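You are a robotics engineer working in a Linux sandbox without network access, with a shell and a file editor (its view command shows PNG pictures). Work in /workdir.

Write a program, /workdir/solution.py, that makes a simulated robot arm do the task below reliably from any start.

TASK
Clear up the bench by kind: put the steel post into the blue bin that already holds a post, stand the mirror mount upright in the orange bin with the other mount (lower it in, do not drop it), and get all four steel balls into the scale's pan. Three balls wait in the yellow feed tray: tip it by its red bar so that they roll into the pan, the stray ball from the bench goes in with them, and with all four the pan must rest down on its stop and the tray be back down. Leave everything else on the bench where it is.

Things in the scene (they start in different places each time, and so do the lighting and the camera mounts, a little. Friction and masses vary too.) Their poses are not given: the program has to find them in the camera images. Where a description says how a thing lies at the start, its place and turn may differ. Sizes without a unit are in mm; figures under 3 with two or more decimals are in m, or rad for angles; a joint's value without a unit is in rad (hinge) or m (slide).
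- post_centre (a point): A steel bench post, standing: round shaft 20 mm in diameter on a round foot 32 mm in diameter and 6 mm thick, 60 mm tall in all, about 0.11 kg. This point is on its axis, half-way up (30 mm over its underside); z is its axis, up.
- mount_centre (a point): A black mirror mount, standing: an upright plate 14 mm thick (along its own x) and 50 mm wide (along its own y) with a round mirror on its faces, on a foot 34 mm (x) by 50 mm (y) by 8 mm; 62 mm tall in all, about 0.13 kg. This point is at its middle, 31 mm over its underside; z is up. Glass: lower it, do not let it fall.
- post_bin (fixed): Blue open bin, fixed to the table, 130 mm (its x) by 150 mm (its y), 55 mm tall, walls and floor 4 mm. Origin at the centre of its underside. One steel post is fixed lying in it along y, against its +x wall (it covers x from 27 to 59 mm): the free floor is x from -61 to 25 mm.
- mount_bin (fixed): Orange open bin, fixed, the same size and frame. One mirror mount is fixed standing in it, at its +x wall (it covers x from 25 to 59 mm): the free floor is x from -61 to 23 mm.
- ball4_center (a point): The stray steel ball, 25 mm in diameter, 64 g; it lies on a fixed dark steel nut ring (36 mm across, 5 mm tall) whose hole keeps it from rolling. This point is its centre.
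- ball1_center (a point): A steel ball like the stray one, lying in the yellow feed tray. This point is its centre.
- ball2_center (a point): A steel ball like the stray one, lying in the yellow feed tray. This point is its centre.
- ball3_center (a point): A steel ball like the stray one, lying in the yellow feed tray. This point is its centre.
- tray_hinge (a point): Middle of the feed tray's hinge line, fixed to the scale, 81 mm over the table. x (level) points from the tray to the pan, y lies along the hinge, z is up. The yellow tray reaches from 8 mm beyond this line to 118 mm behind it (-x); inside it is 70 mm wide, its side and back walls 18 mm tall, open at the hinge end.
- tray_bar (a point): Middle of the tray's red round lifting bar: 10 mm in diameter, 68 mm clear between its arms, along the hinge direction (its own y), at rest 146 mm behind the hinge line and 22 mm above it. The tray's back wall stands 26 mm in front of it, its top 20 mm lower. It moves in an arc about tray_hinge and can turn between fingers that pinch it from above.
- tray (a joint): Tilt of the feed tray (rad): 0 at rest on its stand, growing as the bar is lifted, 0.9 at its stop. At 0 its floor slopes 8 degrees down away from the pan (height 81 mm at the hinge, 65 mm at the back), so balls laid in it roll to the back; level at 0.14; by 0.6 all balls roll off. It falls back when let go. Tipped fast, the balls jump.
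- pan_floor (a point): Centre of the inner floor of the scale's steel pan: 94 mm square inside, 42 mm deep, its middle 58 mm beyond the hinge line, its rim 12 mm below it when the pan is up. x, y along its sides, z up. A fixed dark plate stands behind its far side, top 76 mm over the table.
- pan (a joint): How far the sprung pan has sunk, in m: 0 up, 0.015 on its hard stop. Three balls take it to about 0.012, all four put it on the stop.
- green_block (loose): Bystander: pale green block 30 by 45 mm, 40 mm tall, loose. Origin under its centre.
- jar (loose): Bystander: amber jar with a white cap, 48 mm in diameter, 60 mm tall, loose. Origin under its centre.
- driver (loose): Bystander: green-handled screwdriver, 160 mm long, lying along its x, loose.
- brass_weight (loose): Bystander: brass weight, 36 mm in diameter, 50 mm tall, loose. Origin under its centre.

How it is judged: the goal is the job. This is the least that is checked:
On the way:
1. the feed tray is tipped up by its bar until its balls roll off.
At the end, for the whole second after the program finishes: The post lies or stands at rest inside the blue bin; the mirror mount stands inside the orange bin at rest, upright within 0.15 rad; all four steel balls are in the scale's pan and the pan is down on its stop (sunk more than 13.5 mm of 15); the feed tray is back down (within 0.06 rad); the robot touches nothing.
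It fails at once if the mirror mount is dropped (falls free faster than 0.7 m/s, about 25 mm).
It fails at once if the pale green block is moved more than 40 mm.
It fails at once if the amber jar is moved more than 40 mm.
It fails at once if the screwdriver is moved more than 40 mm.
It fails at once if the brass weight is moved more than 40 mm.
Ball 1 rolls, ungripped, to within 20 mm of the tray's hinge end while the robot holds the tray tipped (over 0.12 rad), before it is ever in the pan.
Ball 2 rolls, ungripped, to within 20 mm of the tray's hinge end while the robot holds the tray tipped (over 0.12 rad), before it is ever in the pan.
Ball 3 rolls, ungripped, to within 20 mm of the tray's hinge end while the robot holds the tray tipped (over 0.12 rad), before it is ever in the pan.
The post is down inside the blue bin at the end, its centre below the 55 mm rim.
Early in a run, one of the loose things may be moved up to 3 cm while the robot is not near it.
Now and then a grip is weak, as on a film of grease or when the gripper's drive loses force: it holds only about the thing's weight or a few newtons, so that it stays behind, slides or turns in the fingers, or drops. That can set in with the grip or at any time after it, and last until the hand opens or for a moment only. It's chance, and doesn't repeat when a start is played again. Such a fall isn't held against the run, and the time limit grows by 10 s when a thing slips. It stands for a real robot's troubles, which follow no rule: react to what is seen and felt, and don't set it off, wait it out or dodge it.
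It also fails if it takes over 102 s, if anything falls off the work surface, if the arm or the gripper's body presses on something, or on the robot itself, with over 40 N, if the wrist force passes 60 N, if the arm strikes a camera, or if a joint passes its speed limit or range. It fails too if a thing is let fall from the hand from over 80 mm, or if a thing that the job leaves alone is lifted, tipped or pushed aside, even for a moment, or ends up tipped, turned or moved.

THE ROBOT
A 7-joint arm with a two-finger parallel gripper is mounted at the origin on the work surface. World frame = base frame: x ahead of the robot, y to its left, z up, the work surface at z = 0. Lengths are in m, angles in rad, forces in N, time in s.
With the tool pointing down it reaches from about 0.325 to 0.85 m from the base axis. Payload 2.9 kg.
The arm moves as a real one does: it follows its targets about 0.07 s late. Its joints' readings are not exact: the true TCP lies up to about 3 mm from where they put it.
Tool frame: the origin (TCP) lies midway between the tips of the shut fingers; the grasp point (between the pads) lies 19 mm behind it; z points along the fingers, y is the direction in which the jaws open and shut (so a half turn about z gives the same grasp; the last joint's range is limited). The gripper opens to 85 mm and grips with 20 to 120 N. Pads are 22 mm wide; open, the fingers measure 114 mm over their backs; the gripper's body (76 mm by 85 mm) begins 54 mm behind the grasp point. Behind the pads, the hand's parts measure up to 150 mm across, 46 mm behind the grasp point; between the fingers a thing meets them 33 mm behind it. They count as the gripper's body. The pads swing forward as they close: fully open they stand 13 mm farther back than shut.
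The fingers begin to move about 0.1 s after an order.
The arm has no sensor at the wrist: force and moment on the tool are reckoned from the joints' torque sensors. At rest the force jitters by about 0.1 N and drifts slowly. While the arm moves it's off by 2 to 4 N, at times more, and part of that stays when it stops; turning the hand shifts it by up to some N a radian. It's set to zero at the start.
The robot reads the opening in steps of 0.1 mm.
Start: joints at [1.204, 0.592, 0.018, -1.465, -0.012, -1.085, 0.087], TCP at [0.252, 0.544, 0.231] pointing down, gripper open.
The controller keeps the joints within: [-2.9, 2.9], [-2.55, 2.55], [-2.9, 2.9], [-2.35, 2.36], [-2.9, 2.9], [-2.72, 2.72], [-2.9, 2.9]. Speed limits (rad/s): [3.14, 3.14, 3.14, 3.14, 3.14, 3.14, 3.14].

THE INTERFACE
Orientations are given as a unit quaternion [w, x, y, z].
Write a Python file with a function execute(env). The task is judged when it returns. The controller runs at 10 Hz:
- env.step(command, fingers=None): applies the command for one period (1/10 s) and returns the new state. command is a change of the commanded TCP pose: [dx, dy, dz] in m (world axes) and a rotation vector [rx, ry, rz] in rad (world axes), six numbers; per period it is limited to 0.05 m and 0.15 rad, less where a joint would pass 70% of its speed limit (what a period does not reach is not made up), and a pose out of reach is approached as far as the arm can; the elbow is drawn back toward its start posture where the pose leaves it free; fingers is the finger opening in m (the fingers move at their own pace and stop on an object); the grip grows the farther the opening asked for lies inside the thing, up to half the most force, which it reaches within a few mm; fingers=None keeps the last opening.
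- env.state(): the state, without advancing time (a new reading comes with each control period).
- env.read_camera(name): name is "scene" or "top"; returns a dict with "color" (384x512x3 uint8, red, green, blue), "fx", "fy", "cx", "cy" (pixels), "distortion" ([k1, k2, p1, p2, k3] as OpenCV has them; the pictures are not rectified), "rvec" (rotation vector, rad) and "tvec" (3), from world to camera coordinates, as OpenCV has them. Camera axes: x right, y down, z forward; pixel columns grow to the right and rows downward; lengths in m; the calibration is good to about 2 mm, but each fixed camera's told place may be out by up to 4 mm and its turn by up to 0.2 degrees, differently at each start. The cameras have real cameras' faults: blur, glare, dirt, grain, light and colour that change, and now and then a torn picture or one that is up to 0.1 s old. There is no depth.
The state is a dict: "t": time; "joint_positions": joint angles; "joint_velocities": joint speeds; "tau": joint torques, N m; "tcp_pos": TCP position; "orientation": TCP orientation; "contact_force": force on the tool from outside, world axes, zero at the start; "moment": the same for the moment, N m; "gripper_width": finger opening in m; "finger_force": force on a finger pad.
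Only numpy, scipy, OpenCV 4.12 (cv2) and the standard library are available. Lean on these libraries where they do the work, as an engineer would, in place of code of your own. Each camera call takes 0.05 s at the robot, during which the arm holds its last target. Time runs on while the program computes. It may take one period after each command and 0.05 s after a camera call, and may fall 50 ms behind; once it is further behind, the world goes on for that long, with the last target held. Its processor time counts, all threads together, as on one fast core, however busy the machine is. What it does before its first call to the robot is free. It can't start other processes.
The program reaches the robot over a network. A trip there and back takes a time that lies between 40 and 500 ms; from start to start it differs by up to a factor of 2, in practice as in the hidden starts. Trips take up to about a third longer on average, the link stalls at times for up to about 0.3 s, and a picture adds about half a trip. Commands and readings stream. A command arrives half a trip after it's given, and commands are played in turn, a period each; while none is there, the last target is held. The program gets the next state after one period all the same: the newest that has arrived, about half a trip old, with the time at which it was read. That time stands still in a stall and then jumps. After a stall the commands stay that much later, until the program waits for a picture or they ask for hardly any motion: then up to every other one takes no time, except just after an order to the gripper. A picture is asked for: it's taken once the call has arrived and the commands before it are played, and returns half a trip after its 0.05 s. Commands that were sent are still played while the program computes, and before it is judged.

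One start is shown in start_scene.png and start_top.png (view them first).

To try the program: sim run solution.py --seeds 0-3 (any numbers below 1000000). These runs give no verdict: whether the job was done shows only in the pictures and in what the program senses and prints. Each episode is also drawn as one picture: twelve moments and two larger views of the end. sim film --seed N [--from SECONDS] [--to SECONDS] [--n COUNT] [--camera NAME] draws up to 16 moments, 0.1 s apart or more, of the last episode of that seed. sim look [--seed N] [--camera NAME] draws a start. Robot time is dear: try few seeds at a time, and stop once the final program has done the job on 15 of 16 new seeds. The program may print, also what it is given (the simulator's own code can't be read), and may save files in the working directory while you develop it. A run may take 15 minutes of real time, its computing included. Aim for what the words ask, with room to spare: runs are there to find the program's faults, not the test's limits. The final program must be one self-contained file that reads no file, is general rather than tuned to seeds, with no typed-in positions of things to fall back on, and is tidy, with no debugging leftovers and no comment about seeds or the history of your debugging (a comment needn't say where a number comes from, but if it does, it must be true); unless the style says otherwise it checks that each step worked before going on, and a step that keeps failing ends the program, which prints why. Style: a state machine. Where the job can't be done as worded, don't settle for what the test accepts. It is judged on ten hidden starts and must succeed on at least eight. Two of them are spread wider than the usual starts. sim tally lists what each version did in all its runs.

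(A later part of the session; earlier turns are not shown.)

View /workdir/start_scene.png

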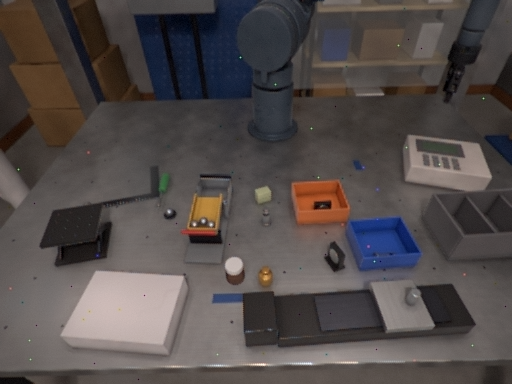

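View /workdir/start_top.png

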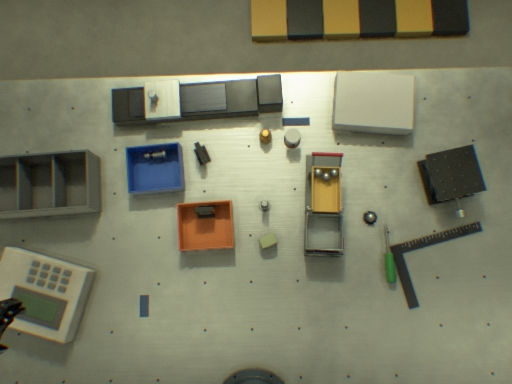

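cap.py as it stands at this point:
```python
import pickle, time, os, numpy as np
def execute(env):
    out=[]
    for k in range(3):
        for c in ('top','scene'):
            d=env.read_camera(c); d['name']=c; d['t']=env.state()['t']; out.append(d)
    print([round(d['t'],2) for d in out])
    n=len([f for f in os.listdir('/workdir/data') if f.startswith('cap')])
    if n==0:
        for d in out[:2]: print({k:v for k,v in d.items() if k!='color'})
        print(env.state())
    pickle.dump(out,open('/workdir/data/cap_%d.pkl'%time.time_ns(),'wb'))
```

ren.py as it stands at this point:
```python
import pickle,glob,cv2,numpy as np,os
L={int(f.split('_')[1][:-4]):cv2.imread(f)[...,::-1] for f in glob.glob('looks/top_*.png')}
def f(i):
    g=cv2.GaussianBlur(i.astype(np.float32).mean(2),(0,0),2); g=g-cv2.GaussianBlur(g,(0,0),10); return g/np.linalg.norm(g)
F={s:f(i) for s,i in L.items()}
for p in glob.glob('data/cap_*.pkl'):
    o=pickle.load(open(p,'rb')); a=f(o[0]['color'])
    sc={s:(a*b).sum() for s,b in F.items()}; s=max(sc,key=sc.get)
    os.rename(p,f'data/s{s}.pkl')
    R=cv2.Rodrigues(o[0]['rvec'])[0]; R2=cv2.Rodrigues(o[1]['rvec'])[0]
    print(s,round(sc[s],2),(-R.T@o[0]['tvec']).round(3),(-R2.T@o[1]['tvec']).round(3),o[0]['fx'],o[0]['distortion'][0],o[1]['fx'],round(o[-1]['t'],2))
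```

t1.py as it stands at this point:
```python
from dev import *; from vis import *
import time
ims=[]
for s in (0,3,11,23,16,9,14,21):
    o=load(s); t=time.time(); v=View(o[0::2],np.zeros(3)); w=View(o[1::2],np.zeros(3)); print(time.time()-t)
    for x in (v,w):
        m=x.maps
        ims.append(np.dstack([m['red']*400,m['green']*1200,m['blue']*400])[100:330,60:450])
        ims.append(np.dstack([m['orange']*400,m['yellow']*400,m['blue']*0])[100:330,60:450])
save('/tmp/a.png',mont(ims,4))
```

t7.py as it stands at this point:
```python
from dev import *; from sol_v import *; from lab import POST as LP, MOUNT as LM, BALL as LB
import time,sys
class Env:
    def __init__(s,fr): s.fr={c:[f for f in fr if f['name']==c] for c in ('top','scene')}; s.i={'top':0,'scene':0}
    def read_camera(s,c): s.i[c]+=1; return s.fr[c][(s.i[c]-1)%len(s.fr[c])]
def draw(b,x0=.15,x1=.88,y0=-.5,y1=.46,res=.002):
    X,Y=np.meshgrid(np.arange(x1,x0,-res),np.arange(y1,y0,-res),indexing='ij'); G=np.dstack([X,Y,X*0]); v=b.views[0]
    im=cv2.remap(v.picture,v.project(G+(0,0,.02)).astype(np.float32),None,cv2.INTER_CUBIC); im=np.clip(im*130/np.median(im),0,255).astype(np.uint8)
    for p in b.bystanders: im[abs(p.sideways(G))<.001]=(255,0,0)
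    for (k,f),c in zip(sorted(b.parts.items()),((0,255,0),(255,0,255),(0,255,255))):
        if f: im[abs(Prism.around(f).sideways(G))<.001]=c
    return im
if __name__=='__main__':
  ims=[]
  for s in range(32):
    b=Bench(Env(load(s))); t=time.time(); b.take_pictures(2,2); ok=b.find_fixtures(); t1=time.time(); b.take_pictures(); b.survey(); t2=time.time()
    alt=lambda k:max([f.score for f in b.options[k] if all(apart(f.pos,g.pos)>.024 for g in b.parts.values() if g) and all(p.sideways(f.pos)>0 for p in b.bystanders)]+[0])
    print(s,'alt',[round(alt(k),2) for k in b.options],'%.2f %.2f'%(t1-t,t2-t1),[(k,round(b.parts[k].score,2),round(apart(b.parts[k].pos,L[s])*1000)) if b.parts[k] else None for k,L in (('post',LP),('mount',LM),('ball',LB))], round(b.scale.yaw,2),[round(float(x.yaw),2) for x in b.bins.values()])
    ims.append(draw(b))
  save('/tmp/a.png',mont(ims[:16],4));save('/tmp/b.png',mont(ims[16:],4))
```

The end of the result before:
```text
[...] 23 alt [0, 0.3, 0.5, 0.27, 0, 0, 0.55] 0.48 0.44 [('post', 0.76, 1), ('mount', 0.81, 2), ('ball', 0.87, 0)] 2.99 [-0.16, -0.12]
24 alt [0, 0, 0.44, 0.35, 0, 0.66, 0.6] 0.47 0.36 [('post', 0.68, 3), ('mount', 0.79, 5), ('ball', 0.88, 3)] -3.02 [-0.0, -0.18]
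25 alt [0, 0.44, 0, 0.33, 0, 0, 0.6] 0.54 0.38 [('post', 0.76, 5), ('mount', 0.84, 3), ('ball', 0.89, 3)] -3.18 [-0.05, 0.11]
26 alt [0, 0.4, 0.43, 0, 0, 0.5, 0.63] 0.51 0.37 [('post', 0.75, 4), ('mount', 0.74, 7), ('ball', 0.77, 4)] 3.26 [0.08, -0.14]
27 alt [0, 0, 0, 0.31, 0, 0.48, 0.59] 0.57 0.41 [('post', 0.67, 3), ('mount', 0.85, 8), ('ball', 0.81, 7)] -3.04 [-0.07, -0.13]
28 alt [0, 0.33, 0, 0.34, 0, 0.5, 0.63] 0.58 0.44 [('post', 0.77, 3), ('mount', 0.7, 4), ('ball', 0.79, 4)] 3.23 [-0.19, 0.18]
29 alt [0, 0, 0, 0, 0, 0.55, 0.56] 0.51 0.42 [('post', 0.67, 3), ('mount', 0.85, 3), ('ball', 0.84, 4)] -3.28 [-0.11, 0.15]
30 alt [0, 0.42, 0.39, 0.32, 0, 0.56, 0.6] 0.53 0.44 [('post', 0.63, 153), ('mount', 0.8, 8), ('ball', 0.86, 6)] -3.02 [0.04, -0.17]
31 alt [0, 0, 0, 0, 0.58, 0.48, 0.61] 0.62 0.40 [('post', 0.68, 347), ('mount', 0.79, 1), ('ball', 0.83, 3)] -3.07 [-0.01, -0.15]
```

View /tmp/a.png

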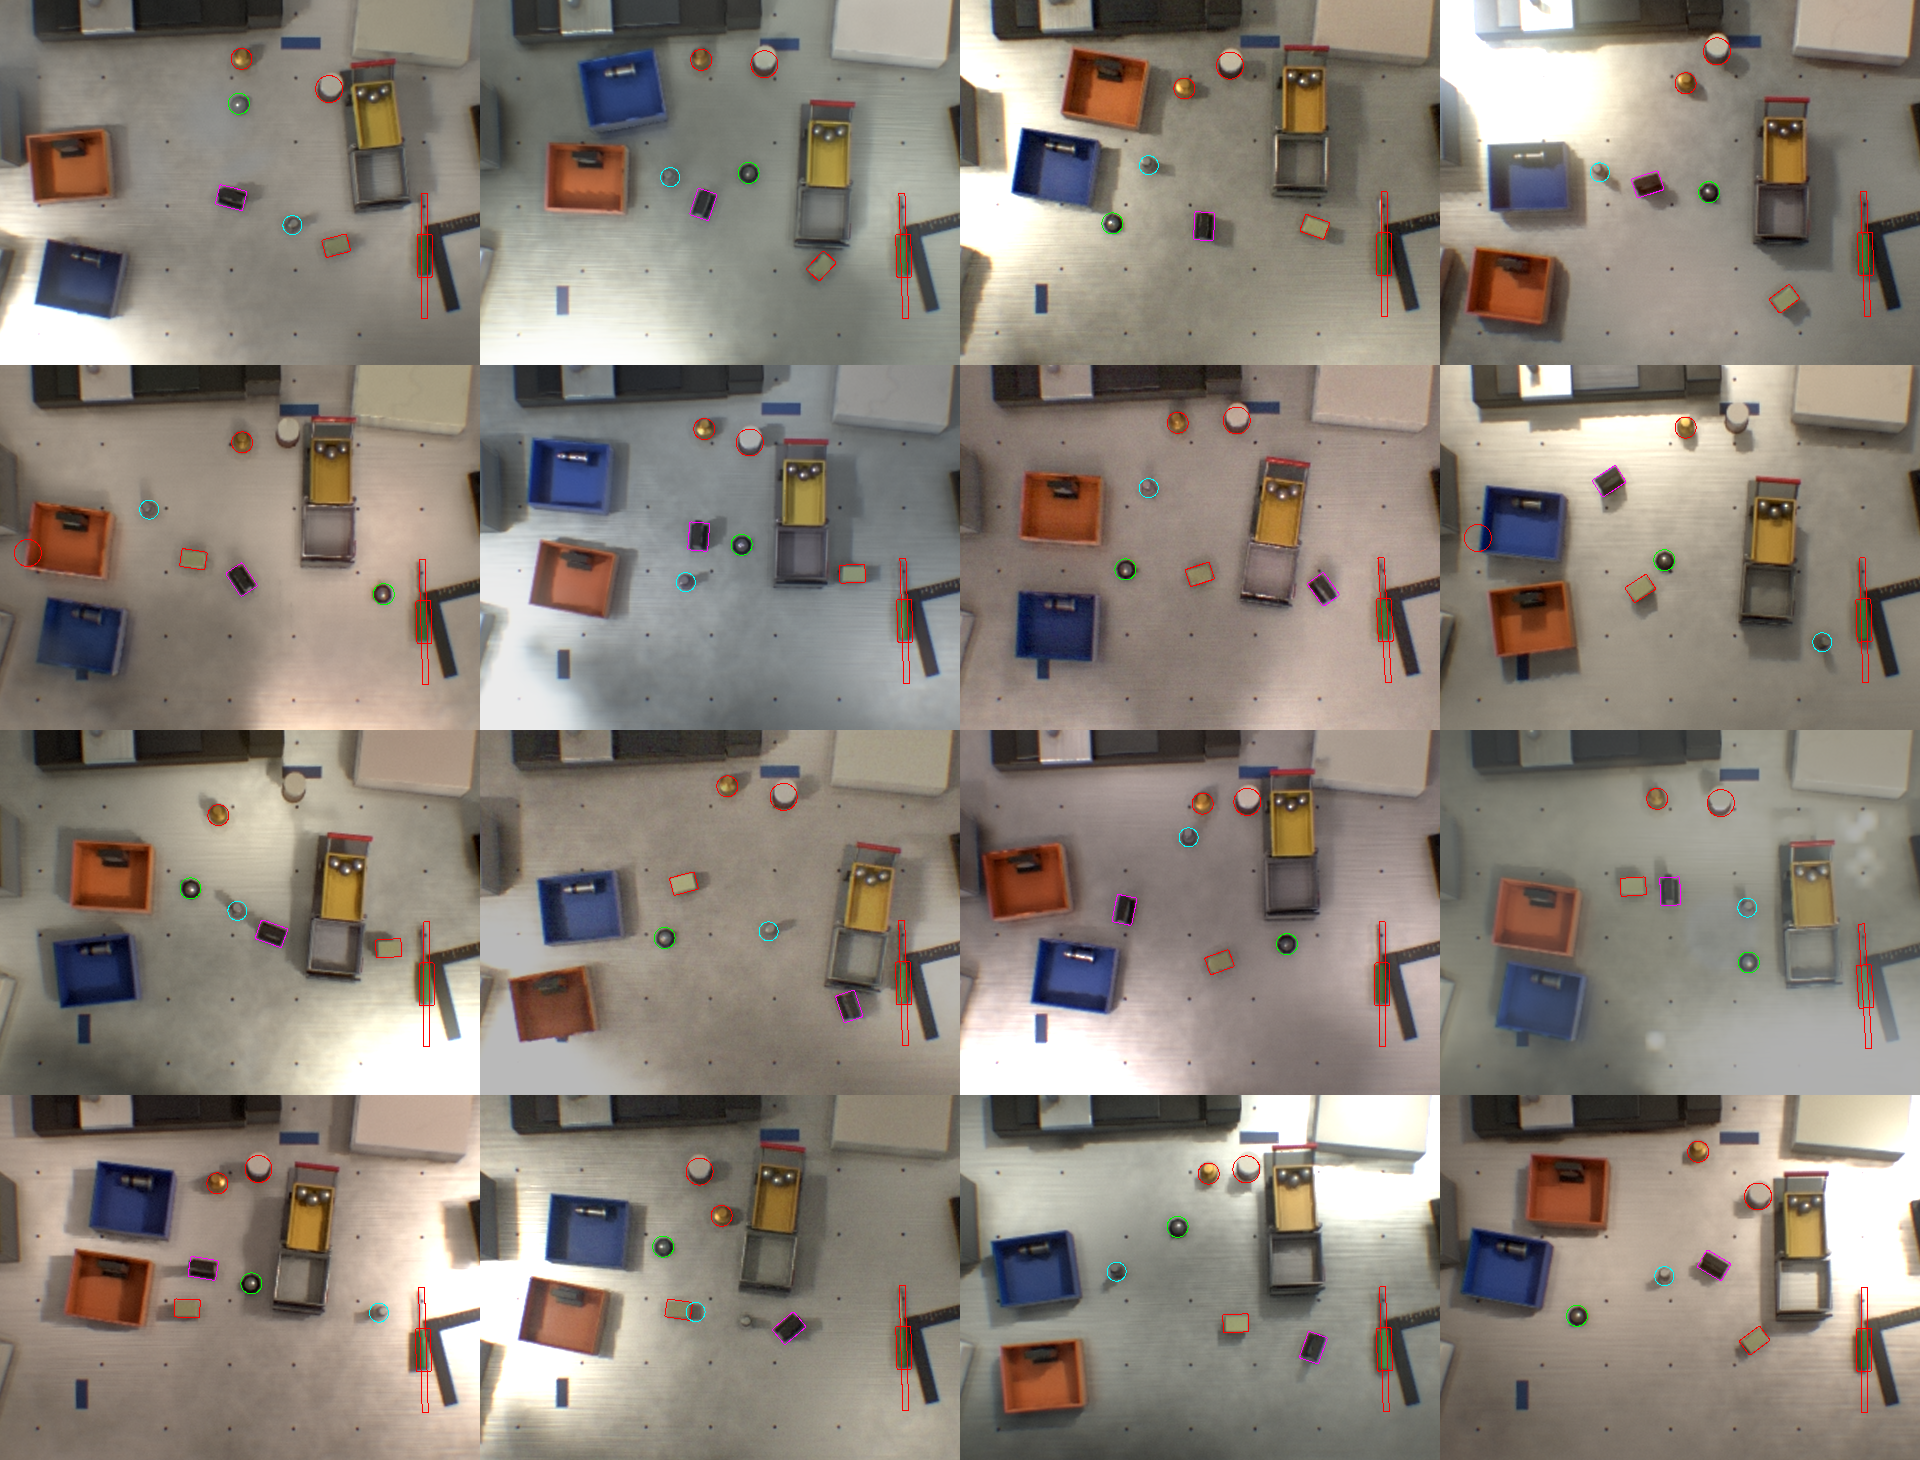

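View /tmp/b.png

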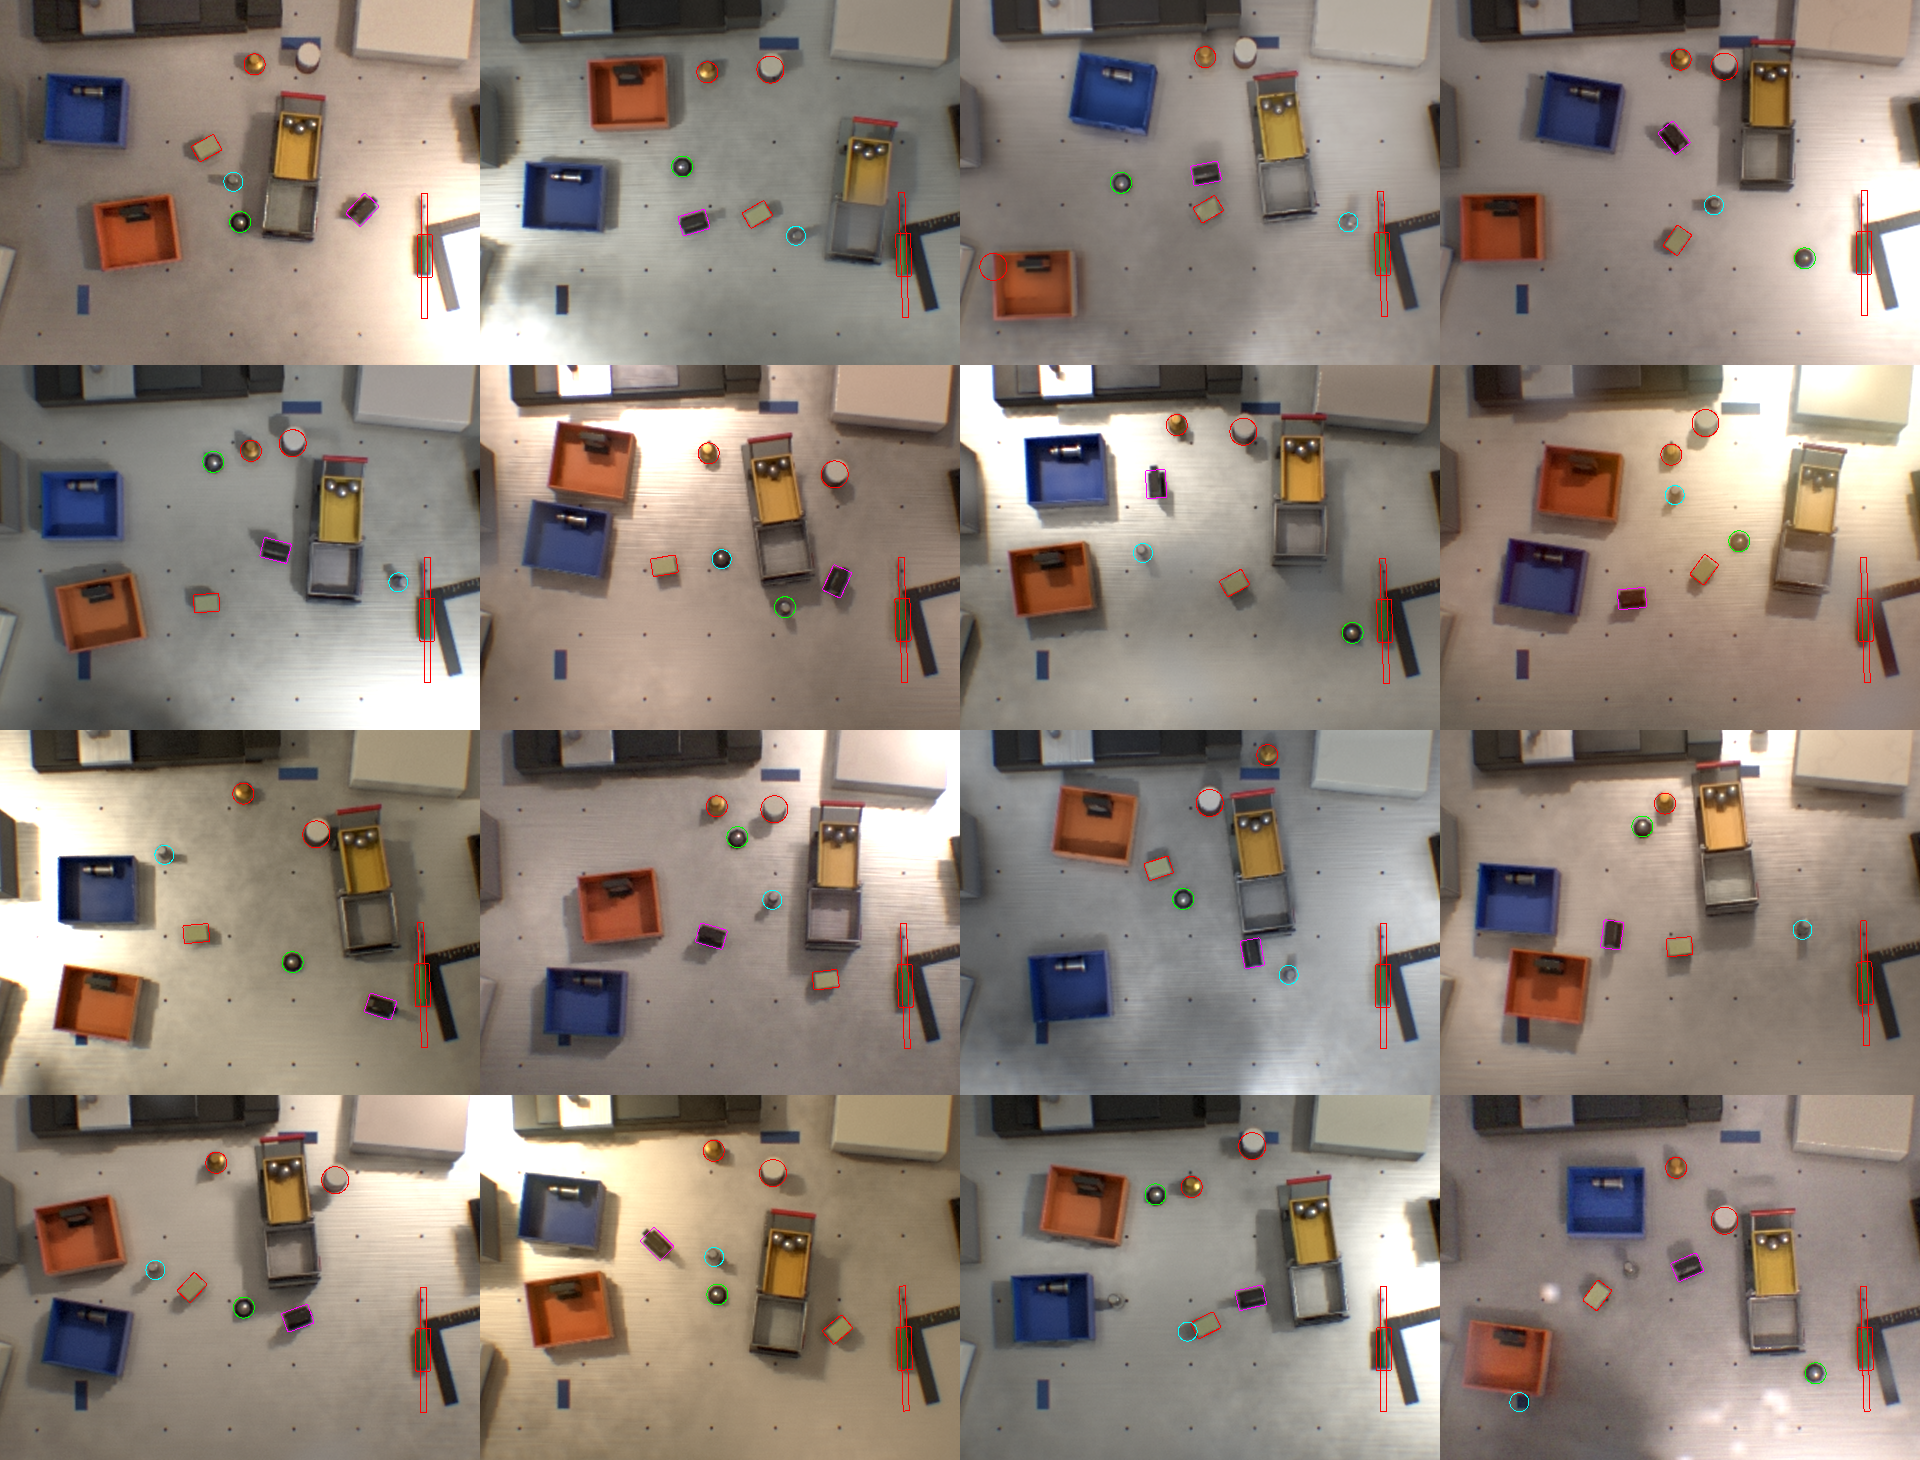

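```bash
cd /workdir; sed -i 's/range(3)/range(2)/' cap.py; sim run cap.py --seeds 32-63 | grep -cE "^seed"; for s in $(seq 32 63); do p=$(sim look --seed $s --camera top | awk '{print $2}'); cp $p looks/top_$s.png; done; python3 ren.py | awk '{print $1}' | sort -n | tr '\n' ' '; cat > t8.py <<'E'
from t7 import *
B={}
ims=[]
for s in range(64):
    b=Bench(Env(load(s))); b.take_pictures(2,2); ok=b.find_fixtures(); b.take_pictures(); b.survey(); b.env=None
    B[s]=b
    if s>=32:
        im=draw(b); cv2.putText(im,str(s),(5,20),0,.7,(255,0,0),2); ims.append(im)
        print(s,round(b.scale.yaw,2),round(b.scale.score,2),[(round(float(x.yaw),2),round(x.score,2)) for x in b.bins.values()])
save('/tmp/a.png',mont(ims[:16],4));save('/tmp/b.png',mont(ims[16:],4))
pickle.dump({s:{k:f and f.pos for k,f in b.parts.items()} for s,b in B.items()},open('det.pkl','wb'))
E
python3 t8.py
```

View /tmp/a.png

View /tmp/b.png

```text
32
32 33 34 35 36 37 38 39 40 41 42 43 44 45 46 47 48 49 50 51 52 53 54 55 56 57 58 59 60 61 62 63 32 3.16 0.75 [(-0.07, 0.55), (0.05, 0.52)]
33 -3.26 0.8 [(-0.11, 0.65), (0.02, 0.63)]
34 -3.07 0.72 [(0.06, 0.62), (0.16, 0.67)]
35 -3.19 0.72 [(-0.15, 0.71), (0.18, 0.67)]
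36 3.19 0.66 [(-0.04, 0.72), (0.15, 0.71)]
37 3.07 0.73 [(0.07, 0.58), (-0.18, 0.62)]
38 -3.08 0.68 [(0.05, 0.74), (-0.0, 0.66)]
39 3.04 0.61 [(-0.07, 0.64), (-0.12, 0.71)]
40 3.17 0.73 [(-0.19, 0.59), (-0.06, 0.58)]
41 3.08 0.62 [(0.13, 0.75), (0.02, 0.67)]
42 3.19 0.62 [(0.07, 0.69), (0.09, 0.65)]
43 3.06 0.77 [(0.13, 0.59), (-0.1, 0.63)]
44 -3.18 0.76 [(0.08, 0.67), (-0.12, 0.63)]
45 -3.08 0.72 [(0.12, 0.57), (0.03, 0.56)]
46 -3.06 0.7 [(0.04, 0.58), (0.09, 0.55)]
47 3.14 0.73 [(-0.15, 0.65), (0.14, 0.53)]
48 -3.16 0.66 [(0.08, 0.64), (0.0, 0.62)]
49 3.09 0.74 [(0.04, 0.65), (0.19, 0.6)]
50 3.09 0.71 [(0.19, 0.72), (0.02, 0.65)]
51 3.04 0.77 [(-0.12, 0.69), (0.1, 0.6)]
52 -3.27 0.73 [(-0.21, 0.65), (-0.21, 0.71)]
53 -3.11 0.66 [(0.18, 0.65), (0.07, 0.66)]
54 -3.25 0.75 [(0.02, 0.58), (-0.16, 0.64)]
55 2.99 0.77 [(-1.68, 0.51), (0.17, 0.6)]
56 -3.03 0.74 [(0.08, 0.61), (-0.08, 0.61)]
57 -3.02 0.75 [(-0.07, 0.56), (0.08, 0.58)]
58 3.27 0.7 [(-0.12, 0.68), (-0.15, 0.7)]
59 -3.26 0.75 [(-0.06, 0.69), (0.16, 0.65)]
60 3.16 0.73 [(0.2, 0.67), (0.19, 0.71)]
61 -3.13 0.72 [(0.08, 0.68), (0.17, 0.72)]
62 3.06 0.69 [(-0.09, 0.66), (0.15, 0.59)]
63 -3.25 0.75 [(0.01, 0.62), (-0.11, 0.64)]
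```

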